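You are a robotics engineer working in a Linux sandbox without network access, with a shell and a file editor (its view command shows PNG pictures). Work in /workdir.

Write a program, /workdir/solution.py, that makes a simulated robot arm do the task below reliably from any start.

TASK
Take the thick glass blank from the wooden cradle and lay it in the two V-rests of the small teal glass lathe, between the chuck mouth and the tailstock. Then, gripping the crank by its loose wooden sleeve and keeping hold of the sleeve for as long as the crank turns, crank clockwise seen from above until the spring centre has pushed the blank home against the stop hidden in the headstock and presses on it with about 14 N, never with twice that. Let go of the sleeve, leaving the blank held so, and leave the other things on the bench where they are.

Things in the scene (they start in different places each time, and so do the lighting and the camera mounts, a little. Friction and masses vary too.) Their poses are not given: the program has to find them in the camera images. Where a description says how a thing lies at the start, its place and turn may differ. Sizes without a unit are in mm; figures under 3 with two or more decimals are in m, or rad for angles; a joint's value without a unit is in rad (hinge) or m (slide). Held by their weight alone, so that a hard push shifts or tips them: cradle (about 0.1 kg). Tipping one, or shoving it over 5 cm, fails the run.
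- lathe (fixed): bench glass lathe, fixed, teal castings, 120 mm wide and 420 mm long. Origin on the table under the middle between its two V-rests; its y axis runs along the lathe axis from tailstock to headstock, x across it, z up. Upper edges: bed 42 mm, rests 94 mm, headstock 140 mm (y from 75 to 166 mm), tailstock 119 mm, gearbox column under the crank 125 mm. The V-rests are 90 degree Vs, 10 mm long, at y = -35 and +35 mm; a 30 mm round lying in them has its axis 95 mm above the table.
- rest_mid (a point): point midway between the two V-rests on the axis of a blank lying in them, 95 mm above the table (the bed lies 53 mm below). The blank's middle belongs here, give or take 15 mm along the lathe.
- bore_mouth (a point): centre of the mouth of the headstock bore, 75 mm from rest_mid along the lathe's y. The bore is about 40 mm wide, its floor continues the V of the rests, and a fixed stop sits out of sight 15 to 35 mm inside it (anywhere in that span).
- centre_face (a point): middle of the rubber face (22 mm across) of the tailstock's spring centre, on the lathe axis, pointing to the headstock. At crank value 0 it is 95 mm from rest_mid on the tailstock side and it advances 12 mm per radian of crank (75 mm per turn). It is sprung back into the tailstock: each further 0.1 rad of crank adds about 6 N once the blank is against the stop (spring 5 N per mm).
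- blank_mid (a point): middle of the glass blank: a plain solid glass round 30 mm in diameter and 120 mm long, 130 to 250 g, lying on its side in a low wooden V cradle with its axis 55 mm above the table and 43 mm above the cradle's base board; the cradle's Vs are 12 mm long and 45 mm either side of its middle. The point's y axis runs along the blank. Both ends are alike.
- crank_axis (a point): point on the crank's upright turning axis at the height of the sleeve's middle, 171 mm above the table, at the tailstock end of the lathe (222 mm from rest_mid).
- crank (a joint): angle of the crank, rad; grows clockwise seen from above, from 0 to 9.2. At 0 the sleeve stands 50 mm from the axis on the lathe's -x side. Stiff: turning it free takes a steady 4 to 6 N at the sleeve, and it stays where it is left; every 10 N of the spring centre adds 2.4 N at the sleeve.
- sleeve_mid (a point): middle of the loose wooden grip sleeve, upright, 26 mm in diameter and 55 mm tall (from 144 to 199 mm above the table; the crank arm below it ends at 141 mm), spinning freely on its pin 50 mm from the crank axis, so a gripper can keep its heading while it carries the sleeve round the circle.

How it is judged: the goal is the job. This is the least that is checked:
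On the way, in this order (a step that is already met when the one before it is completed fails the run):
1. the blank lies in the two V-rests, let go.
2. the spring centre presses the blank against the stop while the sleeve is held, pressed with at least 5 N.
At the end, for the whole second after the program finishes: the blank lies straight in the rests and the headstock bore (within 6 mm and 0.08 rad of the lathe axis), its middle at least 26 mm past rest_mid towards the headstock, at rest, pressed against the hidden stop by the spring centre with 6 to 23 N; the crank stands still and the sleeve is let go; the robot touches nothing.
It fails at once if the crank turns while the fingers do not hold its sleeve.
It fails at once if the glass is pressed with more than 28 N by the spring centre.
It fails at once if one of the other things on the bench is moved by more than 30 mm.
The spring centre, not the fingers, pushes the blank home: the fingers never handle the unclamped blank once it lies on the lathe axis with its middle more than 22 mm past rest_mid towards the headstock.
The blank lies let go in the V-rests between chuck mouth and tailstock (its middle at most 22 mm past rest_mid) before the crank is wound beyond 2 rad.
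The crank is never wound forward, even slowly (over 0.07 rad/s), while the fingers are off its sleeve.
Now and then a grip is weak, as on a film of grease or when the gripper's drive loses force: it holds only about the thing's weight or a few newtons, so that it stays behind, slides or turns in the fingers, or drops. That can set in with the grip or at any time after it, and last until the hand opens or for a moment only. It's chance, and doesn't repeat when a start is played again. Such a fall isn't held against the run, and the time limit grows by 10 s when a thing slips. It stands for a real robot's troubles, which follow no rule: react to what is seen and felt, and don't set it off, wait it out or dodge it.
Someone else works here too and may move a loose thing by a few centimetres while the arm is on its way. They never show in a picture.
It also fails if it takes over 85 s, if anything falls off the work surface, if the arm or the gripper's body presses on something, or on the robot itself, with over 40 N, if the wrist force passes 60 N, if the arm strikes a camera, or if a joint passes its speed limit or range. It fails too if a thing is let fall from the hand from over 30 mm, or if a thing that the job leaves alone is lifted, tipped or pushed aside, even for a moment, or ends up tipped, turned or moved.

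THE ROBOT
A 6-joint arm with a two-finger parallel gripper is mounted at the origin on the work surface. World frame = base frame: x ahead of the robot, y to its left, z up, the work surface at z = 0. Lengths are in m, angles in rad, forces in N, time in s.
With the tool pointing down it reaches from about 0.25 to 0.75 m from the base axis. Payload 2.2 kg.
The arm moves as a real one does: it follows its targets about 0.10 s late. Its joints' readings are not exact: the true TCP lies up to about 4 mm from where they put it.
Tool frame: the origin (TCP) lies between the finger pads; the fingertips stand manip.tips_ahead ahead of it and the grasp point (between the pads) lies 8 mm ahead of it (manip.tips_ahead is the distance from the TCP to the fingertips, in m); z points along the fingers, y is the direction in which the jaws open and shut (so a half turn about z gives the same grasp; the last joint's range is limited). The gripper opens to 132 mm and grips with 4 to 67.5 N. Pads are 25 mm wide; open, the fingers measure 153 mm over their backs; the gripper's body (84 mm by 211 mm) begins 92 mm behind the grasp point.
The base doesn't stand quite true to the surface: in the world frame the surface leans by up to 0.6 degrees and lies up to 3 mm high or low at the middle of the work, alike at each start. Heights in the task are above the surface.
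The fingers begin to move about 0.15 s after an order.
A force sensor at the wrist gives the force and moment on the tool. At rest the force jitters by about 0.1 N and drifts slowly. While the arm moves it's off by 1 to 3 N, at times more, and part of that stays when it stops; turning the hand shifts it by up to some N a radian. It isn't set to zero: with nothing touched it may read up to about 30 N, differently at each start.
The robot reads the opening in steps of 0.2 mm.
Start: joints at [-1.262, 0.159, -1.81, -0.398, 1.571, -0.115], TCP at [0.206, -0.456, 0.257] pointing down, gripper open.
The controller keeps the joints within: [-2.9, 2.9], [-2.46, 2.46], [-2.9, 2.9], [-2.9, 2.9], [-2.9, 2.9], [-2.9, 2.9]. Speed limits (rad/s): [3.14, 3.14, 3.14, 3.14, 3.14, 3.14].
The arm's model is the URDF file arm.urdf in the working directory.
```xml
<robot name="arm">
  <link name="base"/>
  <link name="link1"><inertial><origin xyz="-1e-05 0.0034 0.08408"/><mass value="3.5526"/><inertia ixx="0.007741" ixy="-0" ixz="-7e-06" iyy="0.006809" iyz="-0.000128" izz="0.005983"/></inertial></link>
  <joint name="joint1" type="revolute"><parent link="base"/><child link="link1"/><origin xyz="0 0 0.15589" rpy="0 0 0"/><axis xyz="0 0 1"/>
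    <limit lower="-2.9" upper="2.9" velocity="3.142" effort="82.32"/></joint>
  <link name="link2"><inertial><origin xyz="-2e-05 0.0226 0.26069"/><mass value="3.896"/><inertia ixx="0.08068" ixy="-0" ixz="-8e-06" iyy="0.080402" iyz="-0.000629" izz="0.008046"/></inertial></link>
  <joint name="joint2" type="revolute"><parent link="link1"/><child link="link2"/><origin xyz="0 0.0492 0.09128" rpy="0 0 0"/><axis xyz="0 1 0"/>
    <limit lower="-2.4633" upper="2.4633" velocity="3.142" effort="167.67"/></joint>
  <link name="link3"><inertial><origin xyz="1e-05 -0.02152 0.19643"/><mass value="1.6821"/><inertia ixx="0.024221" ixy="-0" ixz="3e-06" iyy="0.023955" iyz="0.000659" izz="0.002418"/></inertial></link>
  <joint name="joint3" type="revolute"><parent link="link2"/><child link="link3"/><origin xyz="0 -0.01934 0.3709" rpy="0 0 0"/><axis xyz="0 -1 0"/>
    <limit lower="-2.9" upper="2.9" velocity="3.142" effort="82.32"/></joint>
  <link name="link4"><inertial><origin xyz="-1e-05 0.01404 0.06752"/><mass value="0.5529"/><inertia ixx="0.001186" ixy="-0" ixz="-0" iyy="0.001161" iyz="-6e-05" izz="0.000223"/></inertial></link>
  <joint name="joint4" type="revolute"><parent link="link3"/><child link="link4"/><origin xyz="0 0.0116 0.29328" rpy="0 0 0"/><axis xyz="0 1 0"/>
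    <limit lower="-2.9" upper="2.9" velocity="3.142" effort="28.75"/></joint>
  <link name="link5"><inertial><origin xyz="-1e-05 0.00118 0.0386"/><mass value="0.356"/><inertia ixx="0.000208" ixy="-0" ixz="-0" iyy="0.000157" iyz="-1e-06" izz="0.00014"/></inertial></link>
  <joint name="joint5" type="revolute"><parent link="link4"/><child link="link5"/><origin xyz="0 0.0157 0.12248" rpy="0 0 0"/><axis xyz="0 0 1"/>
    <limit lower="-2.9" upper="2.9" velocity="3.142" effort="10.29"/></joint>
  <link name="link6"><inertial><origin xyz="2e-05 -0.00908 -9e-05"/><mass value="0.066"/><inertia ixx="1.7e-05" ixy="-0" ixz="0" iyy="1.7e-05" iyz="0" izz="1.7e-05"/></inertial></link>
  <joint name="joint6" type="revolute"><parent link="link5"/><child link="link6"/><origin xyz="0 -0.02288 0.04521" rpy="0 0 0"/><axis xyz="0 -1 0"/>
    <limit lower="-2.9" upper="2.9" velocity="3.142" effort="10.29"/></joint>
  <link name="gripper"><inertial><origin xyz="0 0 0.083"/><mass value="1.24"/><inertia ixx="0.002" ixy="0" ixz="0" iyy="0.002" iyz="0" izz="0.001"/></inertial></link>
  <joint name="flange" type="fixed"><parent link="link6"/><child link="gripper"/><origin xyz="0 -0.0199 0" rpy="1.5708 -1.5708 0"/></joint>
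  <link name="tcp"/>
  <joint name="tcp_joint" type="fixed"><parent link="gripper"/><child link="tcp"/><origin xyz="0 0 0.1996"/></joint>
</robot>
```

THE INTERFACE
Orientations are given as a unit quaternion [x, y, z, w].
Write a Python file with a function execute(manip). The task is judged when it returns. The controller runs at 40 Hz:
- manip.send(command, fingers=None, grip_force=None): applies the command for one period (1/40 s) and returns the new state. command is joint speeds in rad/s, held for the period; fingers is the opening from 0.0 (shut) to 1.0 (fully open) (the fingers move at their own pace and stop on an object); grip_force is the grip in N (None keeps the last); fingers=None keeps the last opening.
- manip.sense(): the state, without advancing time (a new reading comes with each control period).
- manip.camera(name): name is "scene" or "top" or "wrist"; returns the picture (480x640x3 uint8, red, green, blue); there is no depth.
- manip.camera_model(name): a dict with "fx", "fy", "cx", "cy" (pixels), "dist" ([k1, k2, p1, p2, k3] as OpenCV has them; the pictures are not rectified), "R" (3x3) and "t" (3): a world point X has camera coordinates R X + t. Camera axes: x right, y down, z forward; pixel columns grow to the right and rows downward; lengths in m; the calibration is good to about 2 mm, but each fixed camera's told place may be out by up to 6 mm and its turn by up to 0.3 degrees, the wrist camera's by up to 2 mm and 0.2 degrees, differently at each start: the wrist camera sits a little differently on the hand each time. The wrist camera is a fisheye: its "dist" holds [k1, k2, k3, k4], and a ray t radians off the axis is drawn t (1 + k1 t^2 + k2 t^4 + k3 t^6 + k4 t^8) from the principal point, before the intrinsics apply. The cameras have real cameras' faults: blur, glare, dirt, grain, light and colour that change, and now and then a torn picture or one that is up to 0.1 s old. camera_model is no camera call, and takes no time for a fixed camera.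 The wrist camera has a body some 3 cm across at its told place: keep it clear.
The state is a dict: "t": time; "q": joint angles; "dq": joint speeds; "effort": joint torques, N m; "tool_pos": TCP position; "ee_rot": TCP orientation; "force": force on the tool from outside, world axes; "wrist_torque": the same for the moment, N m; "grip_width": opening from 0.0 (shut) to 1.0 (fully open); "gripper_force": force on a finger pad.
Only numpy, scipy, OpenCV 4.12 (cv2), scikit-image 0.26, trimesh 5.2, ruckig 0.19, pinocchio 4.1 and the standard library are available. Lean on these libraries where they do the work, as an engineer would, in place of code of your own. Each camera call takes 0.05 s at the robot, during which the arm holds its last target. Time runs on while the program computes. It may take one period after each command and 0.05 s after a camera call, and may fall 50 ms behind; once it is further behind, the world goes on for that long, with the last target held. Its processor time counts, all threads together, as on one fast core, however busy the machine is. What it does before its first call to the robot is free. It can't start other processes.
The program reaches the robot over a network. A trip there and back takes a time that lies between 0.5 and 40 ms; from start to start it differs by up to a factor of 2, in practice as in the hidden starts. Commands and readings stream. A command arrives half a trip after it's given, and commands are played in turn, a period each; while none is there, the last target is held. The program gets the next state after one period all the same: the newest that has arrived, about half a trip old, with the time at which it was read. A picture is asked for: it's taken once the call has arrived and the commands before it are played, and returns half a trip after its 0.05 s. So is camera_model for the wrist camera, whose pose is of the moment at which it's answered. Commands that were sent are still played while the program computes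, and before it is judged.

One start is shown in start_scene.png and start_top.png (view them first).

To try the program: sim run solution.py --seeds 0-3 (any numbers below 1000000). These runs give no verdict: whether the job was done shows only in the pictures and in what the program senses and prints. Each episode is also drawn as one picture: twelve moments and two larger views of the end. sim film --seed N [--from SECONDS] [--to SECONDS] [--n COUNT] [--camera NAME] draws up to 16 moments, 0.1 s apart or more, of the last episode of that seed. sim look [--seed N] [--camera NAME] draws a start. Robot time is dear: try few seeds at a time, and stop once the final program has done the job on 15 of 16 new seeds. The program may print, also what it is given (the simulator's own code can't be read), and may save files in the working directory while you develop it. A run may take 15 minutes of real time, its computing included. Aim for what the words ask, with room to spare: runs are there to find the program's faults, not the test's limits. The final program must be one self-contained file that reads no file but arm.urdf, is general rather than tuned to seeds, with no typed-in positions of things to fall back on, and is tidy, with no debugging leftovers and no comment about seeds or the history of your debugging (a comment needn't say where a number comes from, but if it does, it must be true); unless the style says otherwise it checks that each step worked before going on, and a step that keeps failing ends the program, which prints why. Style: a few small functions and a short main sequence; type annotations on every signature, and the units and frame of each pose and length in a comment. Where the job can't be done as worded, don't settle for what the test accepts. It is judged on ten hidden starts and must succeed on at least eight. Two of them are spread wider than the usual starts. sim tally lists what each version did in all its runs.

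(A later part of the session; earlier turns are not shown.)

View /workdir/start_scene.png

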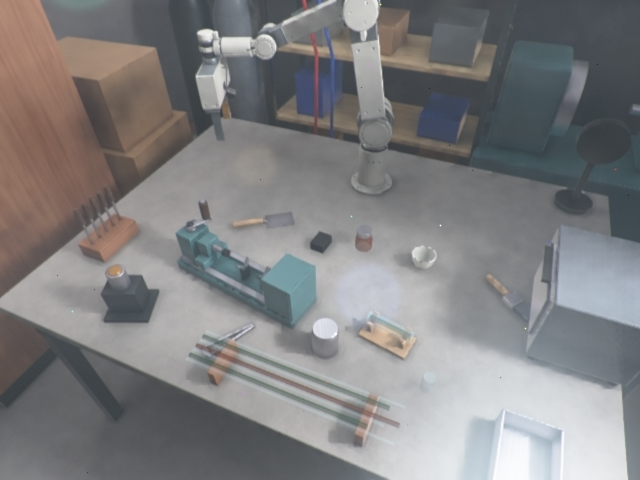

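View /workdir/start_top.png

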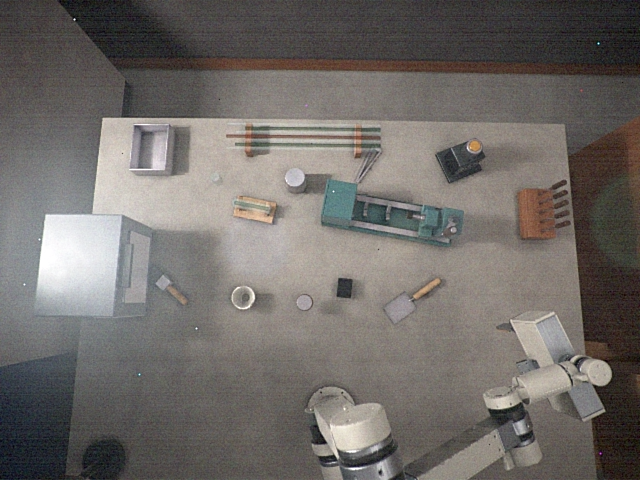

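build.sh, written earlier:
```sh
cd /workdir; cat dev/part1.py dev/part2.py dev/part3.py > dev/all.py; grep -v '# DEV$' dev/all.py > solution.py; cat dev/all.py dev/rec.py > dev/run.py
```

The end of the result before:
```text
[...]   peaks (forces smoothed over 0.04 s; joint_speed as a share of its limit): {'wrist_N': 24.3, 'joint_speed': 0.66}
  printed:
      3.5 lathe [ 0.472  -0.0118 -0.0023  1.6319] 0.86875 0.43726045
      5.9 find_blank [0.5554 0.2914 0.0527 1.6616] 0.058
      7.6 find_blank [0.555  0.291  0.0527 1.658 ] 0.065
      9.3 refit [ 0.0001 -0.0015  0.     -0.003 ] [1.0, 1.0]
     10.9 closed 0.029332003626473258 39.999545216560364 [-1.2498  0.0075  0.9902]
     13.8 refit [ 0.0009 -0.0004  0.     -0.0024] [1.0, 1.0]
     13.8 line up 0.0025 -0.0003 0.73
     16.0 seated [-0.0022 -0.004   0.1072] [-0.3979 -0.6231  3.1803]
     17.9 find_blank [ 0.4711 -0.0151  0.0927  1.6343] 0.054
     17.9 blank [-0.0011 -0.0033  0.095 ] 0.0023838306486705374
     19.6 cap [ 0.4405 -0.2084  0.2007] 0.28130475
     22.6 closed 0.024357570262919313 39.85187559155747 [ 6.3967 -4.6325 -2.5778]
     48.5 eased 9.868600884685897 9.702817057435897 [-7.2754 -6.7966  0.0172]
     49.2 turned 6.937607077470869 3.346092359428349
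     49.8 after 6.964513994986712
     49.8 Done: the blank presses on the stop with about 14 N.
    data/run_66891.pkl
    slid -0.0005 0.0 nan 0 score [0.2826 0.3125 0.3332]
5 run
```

```bash
cd /workdir; python dev/show.py data/run_58090.pkl 10.3 17; cp data/g0.png data/g1.png; python dev/show.py data/run_95785.pkl 14.9 17; cat dev/all.py > dev/t.py; cat >> dev/t.py <<'E'
import pickle,glob
from scipy.spatial.transform import Rotation as Ro
np.set_printoptions(precision=4,suppress=True,linewidth=250)
for f in ['95785','58090','66891','82096','92112']:
    log,sh,D=pickle.load(open('data/run_%s.pkl'%f,'rb')); V=[make_view(fr,m,n=='wrist') for n,m,fr,s in sh[:8]]
    l,_=fit_edges(V[2:4],spot_lathe(V[0]),LATHE_EDGES,TEAL,(.018,.012,.006,.004),.004); c=spot_cradles(V[:2])[0]
    b=find_blank(V[5],c,.09,[l[2]+.055])
    B=[(-.035,-.06,-.035,.06,.012),(.035,.06,.035,-.06,.012),(-.03,.065,.03,.065,.012),(.03,-.065,-.03,-.065,.012)]; B=[(e[2],e[3],e[0],e[1],e[4]) for e in B]
    p=b.copy();p[2]=l[2]
    print(f,'lathe z',l[2].round(4),'tcp at grasp',sh[6][3]['tool_pos'][2].round(4),'board',[fit_edges(v,p,B,WOOD,(.008,.004,.003),.01)[0][2].round(4) for v in ([V[4]],[V[5]],V[4:7])],'core',fit_edges(V[4:7],b,CORE_EDGES,GREEN,(.004,.003),.01))
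E
python dev/t.py | grep -v find_b
```

View /workdir/data/g1.png

View /workdir/data/g0.png

```text
95785 lathe z -0.0013 tcp at grasp 0.0647 board [np.float64(0.0169), np.float64(0.0099), np.float64(0.01)] core (array([0.4941, 0.4553, 0.0657, 1.3702]), 0.9454545454545454)
58090 lathe z 0.0002 tcp at grasp 0.0655 board [np.float64(0.0122), np.float64(0.0055), np.float64(0.0055)] core (array([0.4996, 0.374 , 0.0557, 1.6948]), 0.9818181818181818)
66891 lathe z -0.0022 tcp at grasp 0.0635 board [np.float64(0.0179), np.float64(0.0091), np.float64(0.01)] core (array([0.556 , 0.2895, 0.0718, 1.6587]), 0.9636363636363636)
82096 lathe z -0.0028 tcp at grasp 0.0633 board [np.float64(0.0097), np.float64(0.0039), np.float64(0.0093)] core (array([0.4845, 0.2546, 0.0733, 1.4746]), 0.9433962264150944)
92112 lathe z -0.0028 tcp at grasp 0.0629 board [np.float64(0.0163), np.float64(0.0065), np.float64(0.0072)] core (array([0.4505, 0.2613, 0.0606, 1.3658]), 0.9636363636363636)
```

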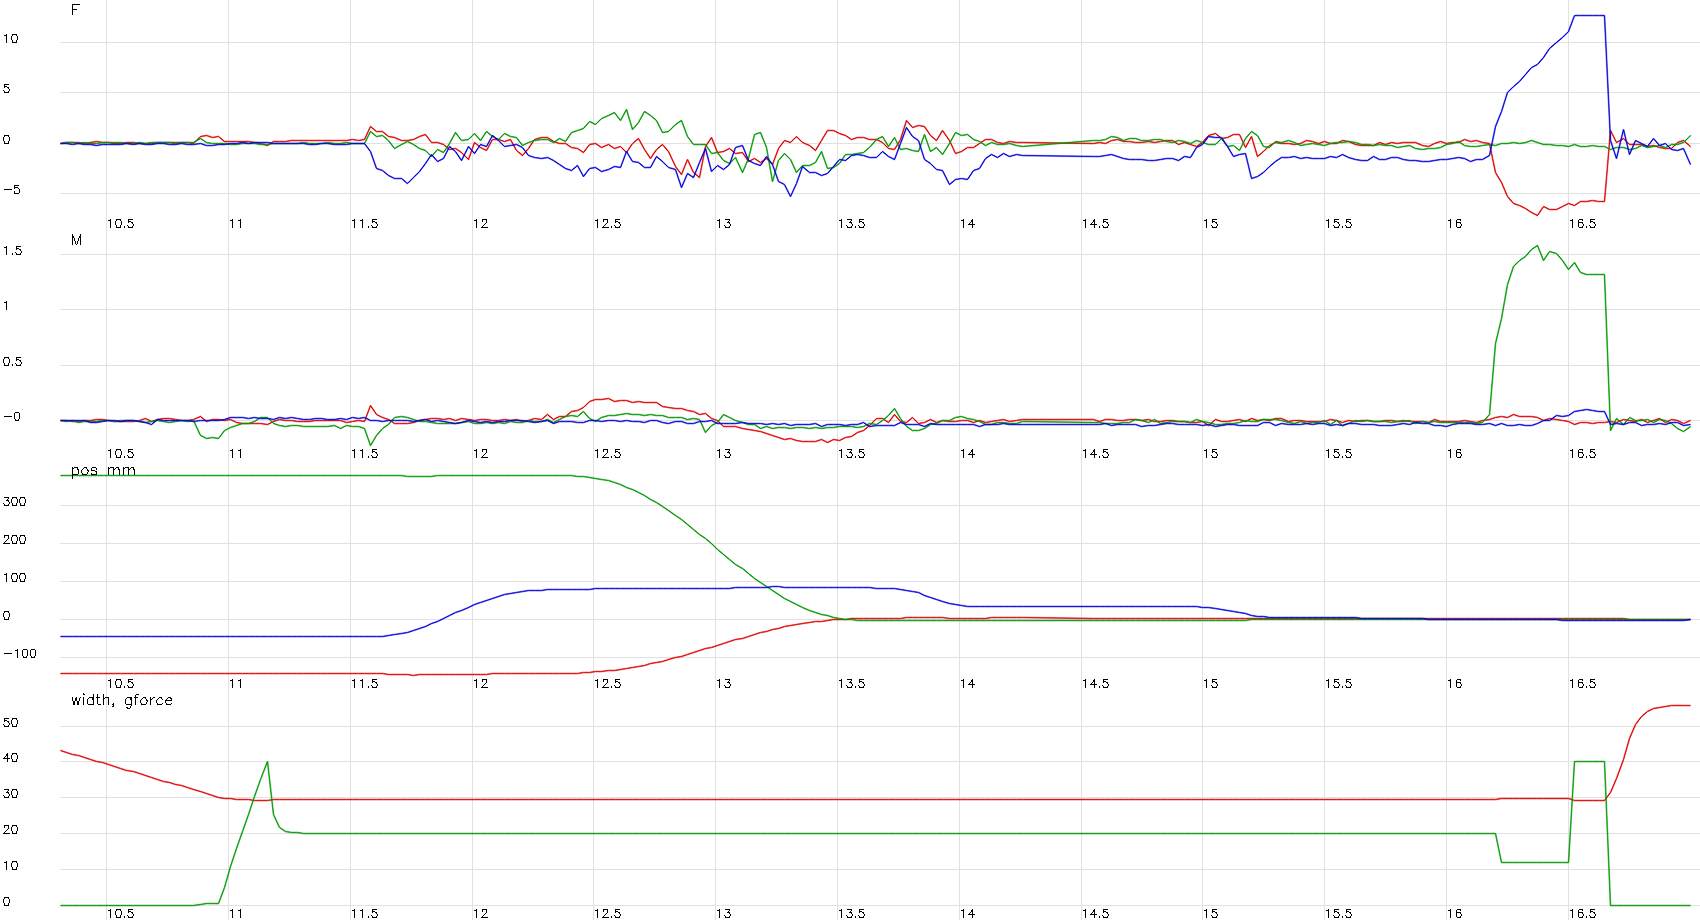

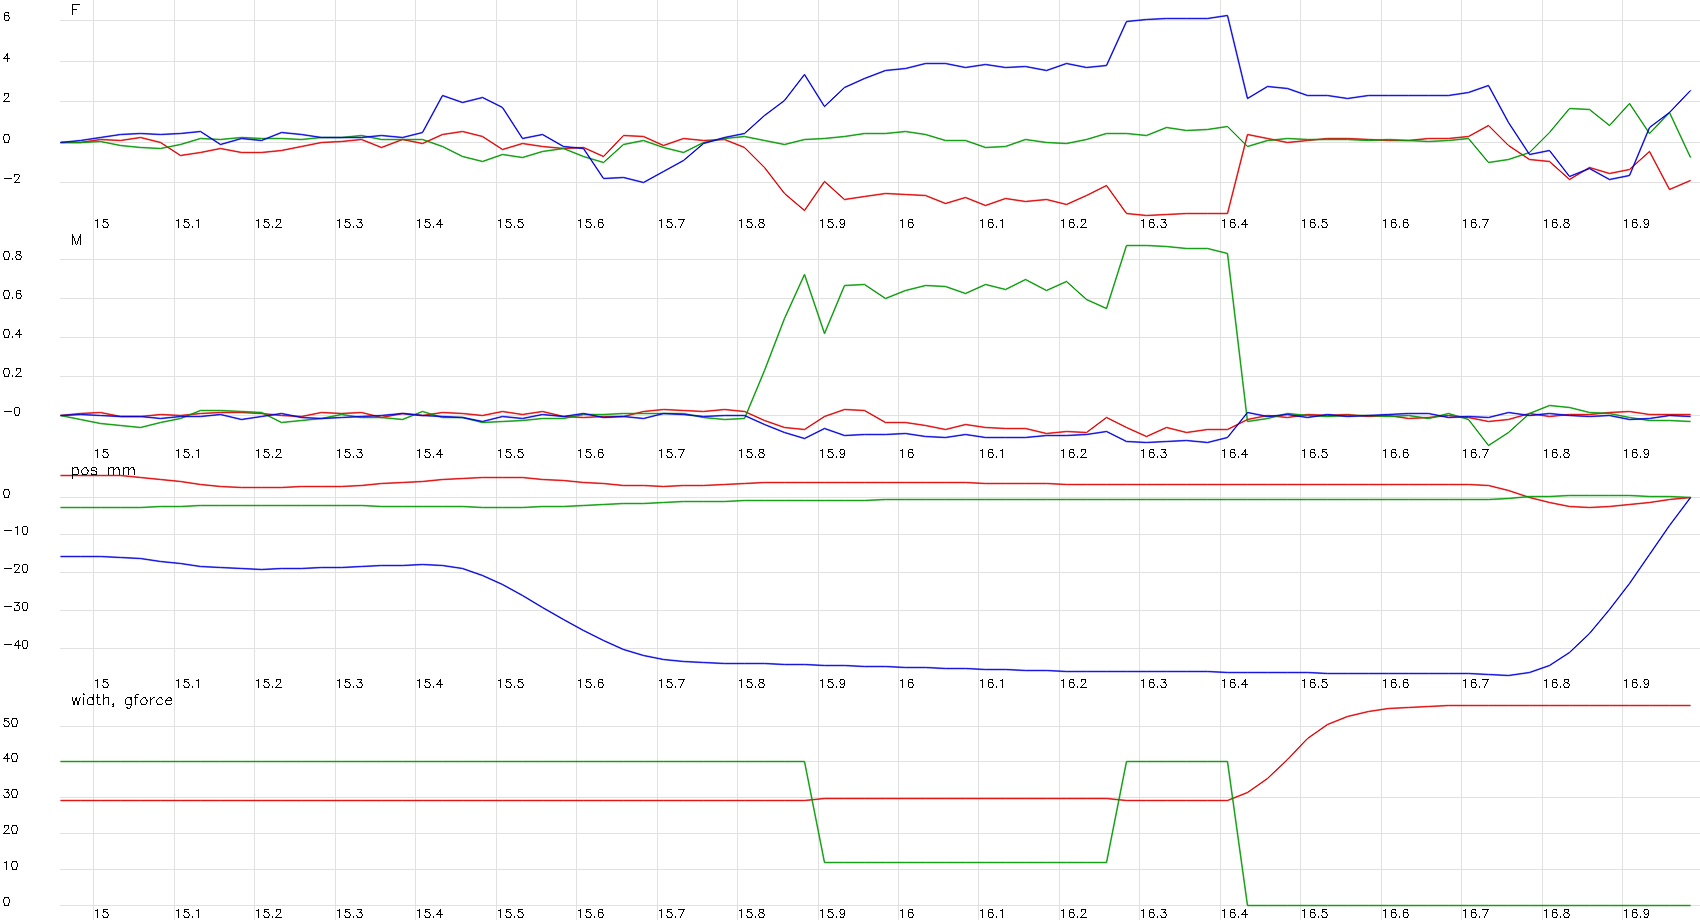

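```bash
cd /workdir; python - <<'E'
import sys; sys.path.insert(0,'dev'); from ed import edit
edit('dev/part3.py',("> GRIP / 2","> GRIP / 4"),("        self.opening, self.grip = opening, GRIP\n","        self.opening = opening\n"),
("def pick(arm: Arm, blank: Array,","def pick(arm: Arm, lathe: Array, blank: Array,"),("pick(arm, blank,","pick(arm, lathe, blank,"),
("        if not arm.lower(blank[2] + GRASP_AHEAD + 0.002):","""        # Grip a little high where the fingertips come near the table or the hand's body near the headstock.
        cramped = blank[2] - lathe[2] < 0.03 or np.linalg.norm(to_local(lathe, blank[:3])[:2] - [0, 0.12]) < 0.19
        if not arm.lower(blank[2] + GRASP_AHEAD + (0.002 if cramped else -0.002)):"""),
('''    across, pressed = axes(lathe[3])[0], 0
    while pressed < 12 and arm.pose[2] > floor:
        force = arm.force()
        if force[2] > 3:
            arm.grip, pressed = 2 * SOFT_GRIP, pressed + 1
        arm.nudge(across * give(force @ across) + [0, 0, give(2 * (force[2] - 5))])
''','''    across, touching = axes(lathe[3])[0], []
    for _ in range(200):
        force = arm.force()
        if force[2] > 3:
            arm.grip = 2 * SOFT_GRIP
            touching.append(arm.state["tool_pos"][2])
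        if arm.pose[2] < floor or (len(touching) > 12 and touching[-12] - touching[-1] < 0.0005):
            return
        arm.nudge(across * give(1.5 * force @ across) + [0, 0, give(2 * (force[2] - 7))])
'''),("arm.lower(seat + 0.012)","arm.lower(seat + 0.01)"))
E
sh dev/build.sh; sim run dev/run.py --seeds 32,40-42 | grep -v drawn; cat solution.py
```

```text
seed 32: ran (55.47 s, 1.66 s of it while the program computed)
  peaks (forces smoothed over 0.04 s; joint_speed as a share of its limit): {'wrist_N': 23.41, 'joint_speed': 0.64}
  printed:
      3.7 lathe [ 0.5879 -0.0462 -0.0012  1.499 ] 0.9036144578313253 0.46391866
      6.4 find_blank [0.4945 0.4572 0.0538 1.3703] 0.056
      8.2 find_blank [0.494  0.4562 0.0538 1.3685] 0.065
      9.9 refit [ 0.     -0.      0.     -0.0033] [1.0, 1.0]
     11.5 closed 0.029332003626473258 39.999085664749146 [-0.5427  1.1704  2.2476]
     15.0 refit [-0.0003 -0.001   0.     -0.0088] [1.0, 1.0]
     15.0 line up 0.0019 -0.0013 0.71
     17.1 seated [-0.0023 -0.0025  0.1054] [-1.0057 -0.1733  9.1975]
     19.0 find_blank [ 0.5865 -0.0486  0.0938  1.4952] 0.053
     19.0 blank [-0.0012 -0.0025  0.095 ] -0.0038304915797755523
     20.8 cap [ 0.522  -0.2496  0.2018] 0.45585153
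     23.7 closed 0.024357570262919313 39.91333526082599 [-3.1031  0.4003  9.636 ]
     52.6 eased 9.223576398924378 9.306236444348984 [-9.2656 -2.4595  1.0661]
     53.3 turned 7.280316956521074 3.026444120150133
     53.9 after 7.26772301321142
     53.9 Done: the blank presses on the stop with about 13 N.
    data/run_95785.pkl
    slid 0.0 0.0005 nan 0 score [0.5694 0.5812 0.5937]
seed 40: ran (56.4 s, 1.54 s of it while the program computed)
  peaks (forces smoothed over 0.04 s; joint_speed as a share of its limit): {'wrist_N': 23.91, 'joint_speed': 0.73}
  printed:
      3.6 lathe [ 0.5729 -0.0357 -0.0049  1.3952] 0.84375 0.54533994
      6.4 find_blank [0.4721 0.471  0.0501 1.4615] 0.073
      8.1 find_blank [0.4715 0.4701 0.0501 1.4615] 0.081
      9.9 refit [-0.0002 -0.001   0.     -0.0026] [1.0, 1.0]
     11.5 closed 0.029332003626473258 39.999879598617554 [-0.9441  0.2522  0.7721]
     15.1 refit [ 0.0005 -0.0016  0.      0.0013] [1.0, 1.0]
     15.1 line up 0.0033 -0.0008 0.77
     17.2 seated [-0.004  -0.0032  0.105 ] [-1.19    0.3981  6.4459]
     19.1 find_blank [ 0.5712 -0.0379  0.0901  1.3993] 0.07
     19.1 blank [-0.0013 -0.0024  0.095 ] 0.004167655279488036
     20.9 cap [ 0.4811 -0.2443  0.1981] 0.43083924
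     24.2 closed 0.024357570262919313 39.92110825256532 [ 6.5081 -2.9968 -5.0863]
     53.5 eased 9.622115469794041 9.70557171302353 [-9.7829 -2.2312  1.2959]
     54.2 turned 7.197512594857096 3.235625181446487
     54.8 after 7.163891840404797
     54.8 Done: the blank presses on the stop with about 13 N.
    data/run_1037.pkl
    slid 0.0 0.0005 nan 0 score [0.4553 0.4692 0.4971]
seed 41: ran (46.15 s, 1.68 s of it while the program computed)
  peaks (forces smoothed over 0.04 s; joint_speed as a share of its limit): {'wrist_N': 18.94, 'joint_speed': 0.63}
  printed:
      3.5 lathe [ 0.4382 -0.0682 -0.0007  1.6654] 0.9036144578313253 0.5006477
      6.1 find_blank [0.5483 0.366  0.0543 1.5999] 0.057
      7.8 find_blank [0.5482 0.3646 0.0543 1.5994] 0.072
      9.6 refit [-0.0001 -0.0005  0.     -0.0008] [1.0, 1.0]
     11.2 closed 0.029332003626473258 39.99984562397003 [0.8839 0.5009 1.7627]
     14.5 refit [-0.     -0.0005  0.      0.0004] [1.0, 1.0]
     14.5 line up 0.0014 -0.0005 0.73
     16.6 seated [-0.0014 -0.0039  0.1038] [-1.5322 -1.4636  8.9181]
     18.5 find_blank [ 0.4381 -0.0717  0.0943  1.6588] 0.066
     18.5 blank [-0.0004 -0.0035  0.095 ] -0.006617219072997393
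     20.3 cap [ 0.4131 -0.2642  0.2023] 0.31179157
     23.5 closed 0.024357570262919313 39.94756243252937 [ 3.3561 -0.7021  5.0312]
     43.2 eased 9.53377424697447 9.605065451184224 [ 2.2629 -9.3806 -1.2138]
     44.0 turned 6.044964506145737 3.2154088613170764
     44.5 after 6.091783866289861
     44.5 Done: the blank presses on the stop with about 13 N.
    data/run_82026.pkl
    slid -0.0005 0.0005 nan 0 score [0.3359 0.3541 0.3857]
seed 42: ran (55.27 s, 1.58 s of it while the program computed)
  peaks (forces smoothed over 0.04 s; joint_speed as a share of its limit): {'wrist_N': 21.86, 'joint_speed': 0.61}
  printed:
      3.5 lathe [ 0.4635 -0.0999 -0.002   1.6502] 0.84375 0.43147552
      6.0 find_blank [0.6011 0.3204 0.053  1.4604] 0.044
      7.7 find_blank [0.6002 0.3204 0.053  1.4598] 0.056
      9.5 refit [ 0.0006  0.0009  0.     -0.0056] [1.0, 1.0]
     11.1 closed 0.029332003626473258 39.999786615371704 [0.4389 0.4665 2.0266]
     14.4 refit [ 0.0012  0.0001  0.     -0.0125] [1.0, 1.0]
     14.4 line up 0.0032 0.0002 0.77
     16.5 seated [-0.0025 -0.0048  0.1036] [-1.7824 -2.107  10.2689]
     18.4 find_blank [ 0.4636 -0.103   0.093   1.6509] 0.058
     18.4 blank [-0.0002 -0.0031  0.095 ] 0.000694013715741626
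     20.2 cap [ 0.4302 -0.3092  0.201 ] 0.25296807
     23.5 closed 0.024357570262919313 39.93512459099293 [ 1.9455 -2.1557  5.7129]
     52.4 eased 9.44757057226246 9.540077997532741 [-9.5174 -3.1914 -0.0025]
     53.1 turned 7.293501224882513 3.118257641160068
     53.7 after 7.293623621785351
     53.7 Done: the blank presses on the stop with about 13 N.
    data/run_48499.pkl
    slid -0.001 0.0 nan 0 score [0.1644 0.1722 0.2409]
4 run
"""Lay the glass blank in the lathe's V-rests and crank the spring centre until it presses with 14 N.

Units are m, rad, N and s. A pose is [x, y, z, heading] in the world frame. The heading is the
direction, about world z, of a thing's own y axis (its x axis lies 90 degrees clockwise of that),
or, for the downward-pointing hand, of the tool's x axis, on which side the wrist camera sits.
"""
from dataclasses import dataclass
from itertools import product
from typing import Any, Callable, Sequence

import cv2
import numpy as np
import pinocchio as pin
from scipy.optimize import least_squares

Array = np.ndarray
Patch = tuple[float, float, float, float, float]  # x from, x to, y from, y to (m, thing frame), weight
Edge = tuple[float, float, float, float, float]  # x, y to x, y at height z (m, thing frame)
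Channel = Sequence[tuple[float, float, float]]  # the least of these weighted sums of log red, green, blue

TEAL, WOOD, BROWN = [(-1.0, 0.7, 0.3)], [(1.0, 0.0, -1.0)], [(0.8, -1.1, -0.1)]
GREEN = [(-0.5, 1.0, -0.5)]  # little upset by bluish glare, but high on teal
PURE_GREEN = [(-0.65, 1.0, -0.35), (-0.1, 1.0, -0.9)]  # low on wood and on teal
HAND_ROW = 310  # pixels: below this row the wrist camera sees only the hand


class Failure(Exception):
    """A step of the job could not be done."""


# ---------------------------------------------------------------- geometry and pictures

@dataclass
class View:
    image: Array  # log of red, green and blue, balanced so that the table is grey
    model: dict[str, Any]

    @property
    def eye(self) -> Array:
        """World position (m) of the camera."""
        return -self.model["R"].T @ self.model["t"]


def unit(angle: float) -> Array:
    """Level unit vector in the world frame."""
    return np.array([np.cos(angle), np.sin(angle), 0.0])


def wrap(angle: float, period: float = 2 * np.pi) -> float:
    return (angle + period / 2) % period - period / 2


def axes(heading: float) -> Array:
    """Rows: a thing's x, y and z axes in the world frame."""
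    return np.array([unit(heading - np.pi / 2), unit(heading), [0.0, 0.0, 1.0]])


def to_world(pose: Array, points: Array | Sequence[float]) -> Array:
    """Points (m) from the frame of the thing at pose to the world frame."""
    return np.asarray(points) @ axes(pose[3]) + pose[:3]


def to_local(pose: Array, points: Array) -> Array:
    """Points (m) from the world frame to the frame of the thing at pose."""
    return (points - pose[:3]) @ axes(pose[3]).T


def project(model: dict[str, Any], points: Array) -> Array:
    """Pixels of world points (m), through a fisheye or an ordinary lens."""
    local = points @ model["R"].T + model["t"]
    k, xy = model["dist"], local[..., :2]
    if len(k) == 4:
        radius = np.linalg.norm(xy, axis=-1, keepdims=True) + 1e-12
        angle = np.arctan2(radius, local[..., 2:])
        xy = xy / radius * angle * np.polyval([*k[::-1], 1.0], angle**2)
    else:
        xy = xy / local[..., 2:]
        r2, tangential = np.sum(xy**2, axis=-1, keepdims=True), np.array([k[3], k[2]])
        xy = xy * (np.polyval([k[4], k[1], k[0], 1.0], r2) + 2 * (xy @ tangential)[..., None]) + r2 * tangential
    return xy * [model["fx"], model["fy"]] + [model["cx"], model["cy"]]


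def sample(view: View, points: Array, channel: Channel) -> Array:
    """A colour channel at a 2-D array of world points (m); NaN where the view doesn't show them."""
    pixels = project(view.model, points).astype(np.float32)
    colours = cv2.remap(view.image, pixels, None, cv2.INTER_LINEAR, borderValue=(np.nan,) * 3)
    return np.min([colours @ np.float32(weights) for weights in channel], axis=0)


def make_view(frames: Sequence[Array], model: dict[str, Any], wrist: bool) -> View:
    """Average pictures of a still scene, leaving out each pixel's extremes and with them a torn picture."""
    total, count = np.sum(frames, axis=0, dtype=np.float32), len(frames)
    if count > 2:
        total, count = total - np.max(frames, axis=0) - np.min(frames, axis=0), count - 2
    image = np.log(cv2.GaussianBlur(total / count, (0, 0), 0.8) + 15)
    if wrist:
        image[HAND_ROW:] = np.nan
    middle = image[20:HAND_ROW:6, 100:540:6]
    return View(image - np.median(middle - middle.mean(axis=2, keepdims=True), axis=(0, 1)), model)


def level_grid(centre: Array, half: float, step: float) -> Array:
    """World points (m) on a level square around centre; columns run along x, rows along y."""
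    ticks = np.arange(-round(half / step), round(half / step) + 1) * step
    x, y = np.meshgrid(ticks, ticks)
    return centre[:3] + np.dstack([x, y, np.zeros_like(x)])


def colour_map(view: View, grid: Array, channel: Channel) -> Array:
    """A colour channel on a grid, relative to the prevailing colour there."""
    values = sample(view, grid, channel)
    seen = values[np.isfinite(values)]
    return np.nan_to_num(values - (np.median(seen[::7]) if seen.size else 0.0))


def contrast_kernel(patches: Sequence[Patch], heading: float, step: float) -> Array:
    """Filter giving the mean under the positive patches less the mean under the negative ones."""
    half = max(np.hypot(max(-x0, x1), max(-y0, y1)) for x0, x1, y0, y1, _ in patches)
    x, y, _ = np.moveaxis(level_grid(np.zeros(3), half, step) @ axes(heading).T, -1, 0)
    kernel = np.zeros(x.shape, np.float32)
    for x0, x1, y0, y1, weight in patches:
        kernel[(x >= x0) & (x < x1) & (y >= y0) & (y < y1)] = weight
    return np.where(kernel > 0, kernel / kernel[kernel > 0].sum(), -kernel / kernel[kernel < 0].sum())


def match(values: Array, grid: Array, parts: Sequence[Sequence[Patch]], turns: int, allowed: Array,
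          apart: float) -> list[tuple[float, Array]]:
    """The three best matches of a pattern, as (contrast of its weakest part, pose), apart by so much (m).

    The pattern is tried at so many turns over 180 degrees, at the allowed points of the grid.
    """
    step, headings = grid[0, 1, 0] - grid[0, 0, 0], np.arange(turns) * np.pi / turns
    scores = np.array([np.min([cv2.filter2D(values, -1, contrast_kernel(part, heading, step)) for part in parts], axis=0)
                       for heading in headings])
    best, matches = np.where(allowed, scores.max(axis=0), -np.inf), []
    for _ in range(3):
        row, column = np.unravel_index(best.argmax(), best.shape)
        point = grid[row, column]
        matches.append((float(best[row, column]), np.append(point, headings[scores[:, row, column].argmax()])))
        best[np.linalg.norm(grid - point, axis=-1) < apart] = -np.inf
    return matches


def edge_probes(edges: Sequence[Edge]) -> tuple[Array, Array]:
    """Points about 12 mm apart on the edges, and the normals to their left (thing frame)."""
    points, normals = [], []
    for x0, y0, x1, y1, z in edges:
        start, run = np.array([x0, y0, z]), np.array([x1 - x0, y1 - y0, 0.0])
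        count = max(1, round(np.linalg.norm(run) / 0.012))
        points += [start + run * (i + 0.5) / count for i in range(count)]
        normals += [np.cross([0.0, 0.0, 1.0], run) / np.linalg.norm(run)] * count
    return np.array(points), np.array(normals)


def edge_shifts(view: View, points: Array, normals: Array, channel: Channel,
                reach: float) -> tuple[Array, Array]:
    """How far (m) along each normal the channel rises most steeply, and by how much over 4 mm."""
    step, span = 0.0005, 4
    shifts = np.arange(-round(reach / step) - span, round(reach / step) + span + 1) * step
    lines = points[:, None] + shifts[:, None] * normals[:, None]
    along = np.cross(normals, [0.0, 0.0, 1.0])[:, None]
    profile = np.mean([sample(view, lines + d * along, channel) for d in np.linspace(-0.004, 0.004, 5)], axis=0)
    rise = profile[:, 2 * span:] - profile[:, :-2 * span]
    seen = np.isfinite(rise).all(axis=1)
    rise = cv2.GaussianBlur(np.nan_to_num(rise), (7, 1), 0)
    return shifts[span + rise.argmax(axis=1)], np.where(seen, rise.max(axis=1), np.nan)


def fit_edges(views: Sequence[View], pose: Array, edges: Sequence[Edge], channel: Channel,
              reaches: Sequence[float], z_doubt: float = 1e-5) -> tuple[Array, float]:
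    """Refine a pose from edges that have more of the channel on their left.

    reaches: search distance (m) of each round; z_doubt: how far (m) the given height may be out.
    Also returns the share of the visible edge points that lie within 2 mm of the fit.
    """
    points, normals = edge_probes(edges)
    given, doubt, share = pose, np.array([0.03, 0.03, z_doubt, 0.2]), 0.0
    for reach in reaches:
        world, across = to_world(pose, points), normals @ axes(pose[3])
        index, planes, eyes, rises = [], [], [], []
        for view in views:
            shift, rise = edge_shifts(view, world, across, channel, reach)
            plane = np.cross(world + shift[:, None] * across - view.eye, np.cross(across, [0.0, 0.0, 1.0]))
            seen = np.flatnonzero(np.isfinite(rise))
            index += list(seen)
            planes += list((plane / np.linalg.norm(plane, axis=1, keepdims=True))[seen])
            eyes += [view.eye] * len(seen)
            rises += list(rise[seen])
        if len(index) < 8 or np.median(rises) <= 0:
            return pose, 0.0
        planes, eyes, weights = np.array(planes), np.array(eyes), np.clip(rises / np.median(rises), 0, 1)

        def misses(guess: Array) -> Array:
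            """Distances (m) of the edge points from the planes of sight in which they were seen."""
            return np.sum((to_world(guess, points[index]) - eyes) * planes, axis=1)

        pose = least_squares(lambda p: np.append(1e3 * weights * misses(p), (p - given) / doubt), pose,
                             loss="cauchy", f_scale=reach * 200, x_scale=[1, 1, 1, 10], ftol=1e-4).x
        share = float(np.mean((np.abs(misses(pose)) < 0.002) & (weights > 0.3)))
    return pose, share


# ---------------------------------------------------------------- the things on the bench

# Sizes that the task doesn't give were measured in wrist pictures.
< truncated lines 291-545 >
...  self.nudge(give(self.force() * [1, 1, 0.5]))
        return self.holds(diameter)

    def holds(self, diameter: float) -> bool:
        """Whether the fingers press firmly on something of that diameter (m)."""
        return abs(self.width() - diameter) < 0.004 and self.state["gripper_force"] > GRIP / 4

    def look(self, camera: str = "wrist", settle: float = 0.3) -> View:
        self.wait(settle)
        frames = [self.manip.camera(camera) for _ in range(5)]
        return make_view(frames, self.manip.camera_model(camera), camera == "wrist")

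    def heading_for(self, point: Array, line: float) -> float:
        """The hand heading along a line's heading, nearest the present one, that the wrist allows at point."""
        base = np.arctan2(point[1], point[0]) - np.arcsin(SHOULDER_OFFSET / np.linalg.norm(point[:2]))
        options = [h for h in wrap(line) + np.pi * np.arange(-2, 3) if abs(base - h) < WRIST_RANGE]
        return min(options, key=lambda h: abs(h - self.pose[3]))

    def look_from(self, point: Array, line: float, z: float = TRAVEL_Z) -> View:
        """Take a wrist picture with the camera over a world point (m) and the TCP at height z (m)."""
        heading = self.heading_for(point, line)
        place = point[:3] - CAMERA_OFFSET * unit(heading)
        place[:2] *= np.clip(np.linalg.norm(place[:2]), 0.28, 0.7) / np.linalg.norm(place[:2])
        self.move(hand_pose(place, z, self.heading_for(place, heading)))
        return self.look()


# ---------------------------------------------------------------- surveying

def measure_lathe(arm: Arm, lathe: Array) -> tuple[Array, float]:
    """Refine the lathe's pose from over the gearbox and the rests; also returns the crank's angle."""
    for x in (0.0, -0.05):
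        views = [arm.look_from(to_world(lathe, [x, y, 0.0]), lathe[3]) for y in (-0.21, -0.04)]
        lathe, share = fit_edges(views, lathe, LATHE_EDGES, TEAL, (0.018, 0.012, 0.006, 0.004), 0.004)
        cap = find_cap(views[0], lathe, 0.9, 1.2)
        if share > 0.55 and cap is not None:
            return lathe, crank_angle(lathe, cap - to_world(lathe, CRANK_AXIS), 0.9)
    raise Failure("the lathe and its crank don't fit the wrist pictures")


def seek_cradle(arm: Arm, fixed_views: Sequence[View], lathe: Array) -> Array:
    """Pose of the blank in its cradle, each likely place being checked with the wrist camera."""
    places = spot_cradles(fixed_views)
    for place in places[:2]:
        for across in (0.0, 0.07):  # the second viewpoint gets round glare
            arm.move(hand_pose(to_world(place, [-across, 0, 0]), TRAVEL_Z, arm.heading_for(place, place[3])))
            blank = find_blank(arm.look(), place, 0.09, [lathe[2] + CRADLE_AXIS_Z])
            if blank is not None:
                return blank
    return seek_blank(arm, lathe, places[0])


def seek_blank(arm: Arm, lathe: Array, last: Array) -> Array:
    """Pose of the blank wherever it lies, searched for around the world point (m) where it was last."""
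    arm.rise(TRAVEL_Z)
    arm.opening = FULL_OPENING
    heights = lathe[2] + np.array([BLANK_RADIUS, CRADLE_AXIS_Z, AXIS_Z, HEADSTOCK_Z + BLANK_RADIUS])
    for shift in ([0, 0, 0], [0, 0.18, 0], [0, -0.18, 0], [0.18, 0, 0], [-0.18, 0, 0]):
        view = arm.look_from(last[:3] + shift - 0.05 * unit(arm.pose[3]), arm.pose[3], 0.28)
        guess = find_blank(view, last[:3] + shift, 0.22, heights)
        if guess is None:
            continue
        views = [arm.look_from(to_world(guess, [x, 0.0, 0.0]), guess[3]) for x in (-0.04, 0.04)]
        likely = heights[np.abs(heights - guess[2]) < 0.07]
        seen = [find_blank(view, guess, 0.05, likely) for view in views]
        if seen[0] is not None and seen[1] is not None:
            x, y, z = triangulate(views, seen)
            return np.array([x, y, max(z, heights[0]), seen[1][3]])
    raise Failure("the blank is not to be seen")


# ---------------------------------------------------------------- moving the blank

BLANK_OPENING = 0.056  # m
CARRY_Z = 0.19  # m, TCP height at which the blank clears the headstock
REST_Y = -0.004  # m, lathe frame: where the blank's middle is laid


def pick(arm: Arm, lathe: Array, blank: Array, wary: bool) -> bool:
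    """Grip the blank at its middle, looking again from close by in case it has been moved.

    If wary, give up when it can't be made out from there.
    """
    arm.opening = BLANK_OPENING
    for _ in range(3):
        heading = arm.heading_for(blank, blank[3])
        if np.linalg.norm(arm.pose[:2] - blank[:2]) > 0.02 or abs(heading - arm.pose[3]) > 0.3:
            arm.rise(TRAVEL_Z)
        arm.move(hand_pose(blank, arm.pose[2], heading))
        arm.rise(max(blank[2] + 0.07, 0.125))
        seen = find_blank(arm.look(), blank, 0.07, [blank[2]])
        if seen is not None:
            shift, blank = np.linalg.norm(seen[:2] - blank[:2]), seen
            if shift > 0.01:
                continue
        elif wary:
            return False
        arm.move(hand_pose(blank, arm.pose[2], heading + wrap(blank[3] - heading, np.pi)))
        # Grip a little high where the fingertips come near the table or the hand's body near the headstock.
        cramped = blank[2] - lathe[2] < 0.03 or np.linalg.norm(to_local(lathe, blank[:3])[:2] - [0, 0.12]) < 0.19
        if not arm.lower(blank[2] + GRASP_AHEAD + (0.002 if cramped else -0.002)):
            return False
        if wary:
            seen = refit_blank(arm.look(settle=0.15), blank, 0.008)
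            if seen is None or abs(to_local(blank, seen[:3])[0]) > 0.006:
                return False
        return arm.close(2 * BLANK_RADIUS)
    return False


def line_up(arm: Arm, lathe: Array) -> None:
    """Bring the held blank over the rests; seeing both in one picture cancels the camera's error."""
    view = arm.look()
    blank = refit_blank(view, np.append(arm.state["tool_pos"] - [0, 0, GRASP_AHEAD], lathe[3]), 0.012)
    if blank is not None:
        rests, share = fit_edges([view], lathe, LATHE_EDGES, TEAL, (0.006, 0.004))
        x = np.clip(to_local(rests if share > 0.45 else lathe, blank[:3])[0], -0.006, 0.006)
        y = np.clip(to_local(lathe, blank[:3])[1] - REST_Y, -0.01, 0.01)
        arm.move(arm.pose - np.append([x, y, 0.0] @ axes(lathe[3]), 0.0))


def press_down(arm: Arm, lathe: Array, floor: float) -> None:
    """Creep down, no lower than a TCP height (m), until the rests bear the blank.

    From the first touch the grip is light and the hand yields sideways, so that the Vs straighten the blank.
    """
    across, touching = axes(lathe[3])[0], []
    for _ in range(200):
        force = arm.force()
        if force[2] > 3:
            arm.grip = 2 * SOFT_GRIP
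            touching.append(arm.state["tool_pos"][2])
        if arm.pose[2] < floor or (len(touching) > 12 and touching[-12] - touching[-1] < 0.0005):
            return
        arm.nudge(across * give(1.5 * force @ across) + [0, 0, give(2 * (force[2] - 7))])


def place(arm: Arm, lathe: Array) -> bool:
    """Carry the held blank to the V-rests and set it down; False if it was lost on the way."""
    def lost() -> bool:
        return arm.width() < 0.02

    target = to_world(lathe, [0.0, REST_Y, AXIS_Z])
    seat = target[2] + GRASP_AHEAD
    height = CARRY_Z if to_local(lathe, arm.pose[:3])[1] > -0.06 else TRAVEL_Z + 0.01
    if not (arm.rise(height, 0.15, lost)
            and arm.move(hand_pose(target, height, arm.heading_for(target, lathe[3])), 0.3, lost)
            and arm.rise(seat + 0.04, 0.15, lost)):
        return False
    for _ in range(2):
        line_up(arm, lathe)
        arm.lower(seat + 0.01)
        press_down(arm, lathe, seat - 0.015)
        if lost() or arm.state["tool_pos"][2] < seat + 0.022:
            return not lost()
        arm.grip = GRIP
        arm.rise(arm.pose[2] + 0.02)
    raise Failure("the blank does not go down into the rests")


def load_lathe(arm: Arm, lathe: Array, blank: Array) -> None:
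    """Get the blank to lie in the V-rests, starting over from wherever it ends up instead."""
    rests = to_world(lathe, [0.0, 0.0, AXIS_Z])
    for attempt in range(4):
        placed = pick(arm, lathe, blank, attempt == 0) and place(arm, lathe)
        last = np.array(arm.state["tool_pos"])
        arm.open(BLANK_OPENING)
        if placed:
            arm.rise(CARRY_Z)
            arm.open(0.1)
            blank = find_blank(arm.look(settle=0.1), rests, 0.04, [rests[2]])
        if not placed or blank is None or not lies_in_rests(lathe, blank):
            print("The blank is not in the rests: looking for it.")
            blank = seek_blank(arm, lathe, last)
        if lies_in_rests(lathe, blank):
            return
    raise Failure("the blank could not be laid in the rests")


# ---------------------------------------------------------------- cranking

SLEEVE_DIAMETER, SLEEVE_OPENING, MAX_SLIDE = 0.026, 0.056, 0.003  # m
FIRST_STOP, LAST_STOP = 0.065 / 0.012, 0.085 / 0.012  # crank angles between which the blank meets the stop
PRESS_TURN = 14 / 60  # rad of crank beyond the stop that give 14 N
LOAD_PER_N = 0.24  # N at the sleeve for each N of the spring centre
PRESS_RISE = 3.0  # N at the sleeve; the blank's friction and the arm's lag add the rest of the 14 N
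FAST, SLOW = 0.5, 0.17  # rad/s of crank
Loads = list[tuple[float, float]]  # crank angle (rad) and the force along the circle (N) felt there


def grip_sleeve(arm: Arm, lathe: Array, angle: float) -> float:
    """Grip the sleeve, with the jaws along the crank so that closing can't turn it; returns its angle."""
    axis = to_world(lathe, CRANK_AXIS)
    for _ in range(3):
        arm.open(SLEEVE_OPENING)
        arm.rise(TRAVEL_Z - 0.01)
        sleeve = axis + CRANK_RADIUS * outward(lathe, angle)
        arm.move(hand_pose(sleeve, arm.pose[2], arm.heading_for(axis, lathe[3] - angle)))
        cap = find_cap(arm.look(), lathe, angle, 0.35)
        if cap is not None:
            angle = crank_angle(lathe, cap - axis, angle)
            arm.move(hand_pose(cap, arm.pose[2], arm.heading_for(axis, lathe[3] - angle)))
        if arm.lower(axis[2] + GRASP_AHEAD) and arm.close(SLEEVE_DIAMETER):
            return angle
    raise Failure("the sleeve could not be gripped")


def watch_sleeve(arm: Arm, lathe: Array) -> Callable[[], bool]:
    """A function that takes a picture and tells whether the sleeve has slid along the pads since now.

    It follows the rim of the cap on the camera's side, which keeps its place in the picture if held.
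    """
    view, pads = arm.look(settle=0.0), unit(arm.pose[3])[None]
    rim = np.append(arm.state["tool_pos"][:2], lathe[2] + CAP_Z) + 0.007 * pads
    rim += edge_shifts(view, rim, pads, BROWN, 0.006)[0] * pads

    def slid() -> bool:
        shift, _ = edge_shifts(make_view([arm.manip.camera("wrist")], view.model, True), rim, pads, BROWN, 0.008)
        return abs(shift[0]) > MAX_SLIDE

    return slid


def free_load(loads: Loads, angle: float) -> float:
    """Force (N) that turned the crank a little before angle; NaN if it has hardly been turned yet."""
    earlier = [load for a, load in loads if angle - 1.1 < a < angle - 0.35]
    return float(np.median(earlier)) if len(earlier) > 10 else np.nan


def turn(arm: Arm, lathe: Array, angle: float, loads: Loads) -> tuple[float, float | None]:
    """Carry the held sleeve round, yielding to the crank's true circle, and add to loads.

    Returns the angle reached and the rise in force (N), which is None if the grip slipped.
    """
    slid = watch_sleeve(arm, lathe)
    centre, axis = (point[:3] - CRANK_RADIUS * outward(lathe, angle) for point in (arm.pose, arm.state["tool_pos"]))
    start, ordered, watched, speed, recent = angle, angle, angle, 0.0, []
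    while angle < LAST_STOP + PRESS_TURN + 0.25:
        speed += np.clip((FAST if ordered < FIRST_STOP - 0.2 else SLOW) - speed, -1.5 * DT, 1.5 * DT)
        ordered += speed * DT
        radial = outward(lathe, angle)
        centre = centre + radial * give(arm.force() @ radial) + [0, 0, give(arm.force()[2]) / 2]
        arm.step(np.append(centre + CRANK_RADIUS * outward(lathe, ordered), arm.pose[3]))
        angle = crank_angle(lathe, arm.state["tool_pos"] - axis, angle)
        backward, free = outward(lathe, angle - np.pi / 2), free_load(loads, angle)
        recent = recent[-7:] + [arm.force() @ backward]
        if ordered - angle > 0.5:
            raise Failure("the crank does not turn")
        if angle > start + 0.05:
            loads.append((angle, recent[-1]))
        slack = np.mean(recent) + 0.15 * abs(arm.force(8) @ radial) < np.fmax(2.0, 0.6 * free)
        if not arm.holds(SLEEVE_DIAMETER) or (slack and angle > start + 0.12):
            return angle, None
        if np.mean(recent) - free > PRESS_RISE:
            arm.wait(0.4)
            if arm.force(8) @ backward - free > 0.75 * PRESS_RISE:
                return crank_angle(lathe, arm.state["tool_pos"] - axis, angle), arm.force(8) @ backward - free
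            speed, recent = 0.0, []
        if ordered > watched + 0.08:
            watched = ordered
            if slid() and slid():  # twice, since a picture may be torn
                return angle, None
    raise Failure("no stop was felt where it should be")


def let_go(arm: Arm, backward: Array) -> None:
    """Ease the push on the sleeve, felt along the world direction backward, without reversing it; then open."""
    load = arm.force(3) @ backward
    for _ in range(20):
        if arm.force() @ backward > max(0.75 * load, 3.0):
            arm.nudge(backward * 0.005 * DT)
    arm.open(SLEEVE_OPENING)
    arm.rise(TRAVEL_Z - 0.01)


def clamp_blank(arm: Arm, lathe: Array, angle: float) -> float:
    """Crank until the blank is pressed against the stop; returns the force felt (N at the centre)."""
    loads: Loads = []
    for _ in range(5):
        angle = grip_sleeve(arm, lathe, angle)
        loads = [(a, load) for a, load in loads if a < angle - 0.05]
        angle, rise = turn(arm, lathe, angle, loads)
        if rise is None:
            arm.move(np.append(arm.state["tool_pos"], arm.pose[3]))
        let_go(arm, outward(lathe, angle - np.pi / 2))
        if rise is None:
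            print("The grip on the sleeve slipped: gripping again.")
        elif angle < FIRST_STOP:
            raise Failure("the blank jammed before the stop")
        else:
            return rise / LOAD_PER_N
    raise Failure("the grip on the sleeve keeps slipping")


def execute(manip: Any) -> None:
    arm = Arm(manip)
    try:
        fixed_views = [arm.look(name, 0.0) for name in ("top", "scene")]
        lathe, angle = measure_lathe(arm, spot_lathe(fixed_views[0]))
        load_lathe(arm, lathe, seek_cradle(arm, fixed_views, lathe))
        force = clamp_blank(arm, lathe, angle)
        print(f"Done: the blank presses on the stop with about {force:.0f} N.")
    except Failure as reason:
        print(f"Stopped: {reason}.")
    arm.wait(0.3)
```

```bash
cd /workdir; python - <<'E'
import sys,glob,pickle; sys.path.insert(0,'dev')
from plot import *
P=[];A=np.arange(4.5,7.45,.005)
for f in sorted(glob.glob('data/run_*.pkl')):
    log,sh,D=pickle.load(open(f,'rb')); D=np.array(D)
    if len(D)<100 or D.shape[1]<9: continue
    e=D[-1,2]; k=(D[:,2]>e-.8)&(D[:,3]>3); a,F=D[k,2],D[k,3]
    best=min(((np.linalg.lstsq(np.c_[a*0+1,np.maximum(a-a0,0)],F,rcond=None),a0) for a0 in np.arange(e-.5,e-.05,.005)),key=lambda r:r[0][1][0])
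    print(f,'free %.1f slope %.1f knee %.2f stop depth %.0f mm, past knee %.3f -> %.1f N'%(*best[0][0],best[1],best[1]*12-95+120-75,e-best[1],(e-best[1])*60))
    k=D[:,2]>4.4; P.append(np.interp(A,np.maximum.accumulate(D[k,2]),D[k,3],right=np.nan))
P=np.array(P).T; plot(A,[('Ft',P[:,i:i+6]) for i in range(0,P.shape[1],6)],'data/g0.png',H=280)
E
```

View /workdir/data/g0.png

```text
data/run_1037.pkl free 6.3 slope 12.8 knee 6.93 stop depth 33 mm, past knee 0.255 -> 15.3 N
data/run_48499.pkl free 6.3 slope 16.0 knee 7.07 stop depth 35 mm, past knee 0.205 -> 12.3 N
data/run_58090.pkl free 6.3 slope 15.0 knee 5.48 stop depth 16 mm, past knee 0.210 -> 12.6 N
data/run_59.pkl free 6.3 slope 12.8 knee 7.09 stop depth 35 mm, past knee 0.270 -> 16.2 N
data/run_59746.pkl free 6.1 slope 15.9 knee 5.97 stop depth 22 mm, past knee 0.195 -> 11.7 N
data/run_65366.pkl free 6.2 slope 12.9 knee 6.40 stop depth 27 mm, past knee 0.245 -> 14.7 N
data/run_66891.pkl free 6.6 slope 12.6 knee 6.67 stop depth 30 mm, past knee 0.250 -> 15.0 N
data/run_67806.pkl free 5.9 slope 15.4 knee 6.81 stop depth 32 mm, past knee 0.210 -> 12.6 N
data/run_79792.pkl free 6.4 slope 15.4 knee 6.33 stop depth 26 mm, past knee 0.225 -> 13.5 N
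data/run_79985.pkl free 6.2 slope 12.8 knee 7.07 stop depth 35 mm, past knee 0.270 -> 16.2 N
data/run_82026.pkl free 6.4 slope 16.1 knee 5.84 stop depth 20 mm, past knee 0.195 -> 11.7 N
data/run_82096.pkl free 6.5 slope 13.2 knee 5.99 stop depth 22 mm, past knee 0.240 -> 14.4 N
data/run_82808.pkl free 6.5 slope 15.4 knee 6.05 stop depth 23 mm, past knee 0.200 -> 12.0 N
data/run_89843.pkl free 6.4 slope 12.6 knee 5.74 stop depth 19 mm, past knee 0.255 -> 15.3 N
data/run_92112.pkl free 6.4 slope 12.2 knee 6.85 stop depth 32 mm, past knee 0.255 -> 15.3 N
data/run_95785.pkl free 6.1 slope 14.7 knee 7.04 stop depth 35 mm, past knee 0.220 -> 13.2 N
data/run_98955.pkl free 6.4 slope 14.6 knee 6.17 stop depth 24 mm, past knee 0.265 -> 15.9 N
```

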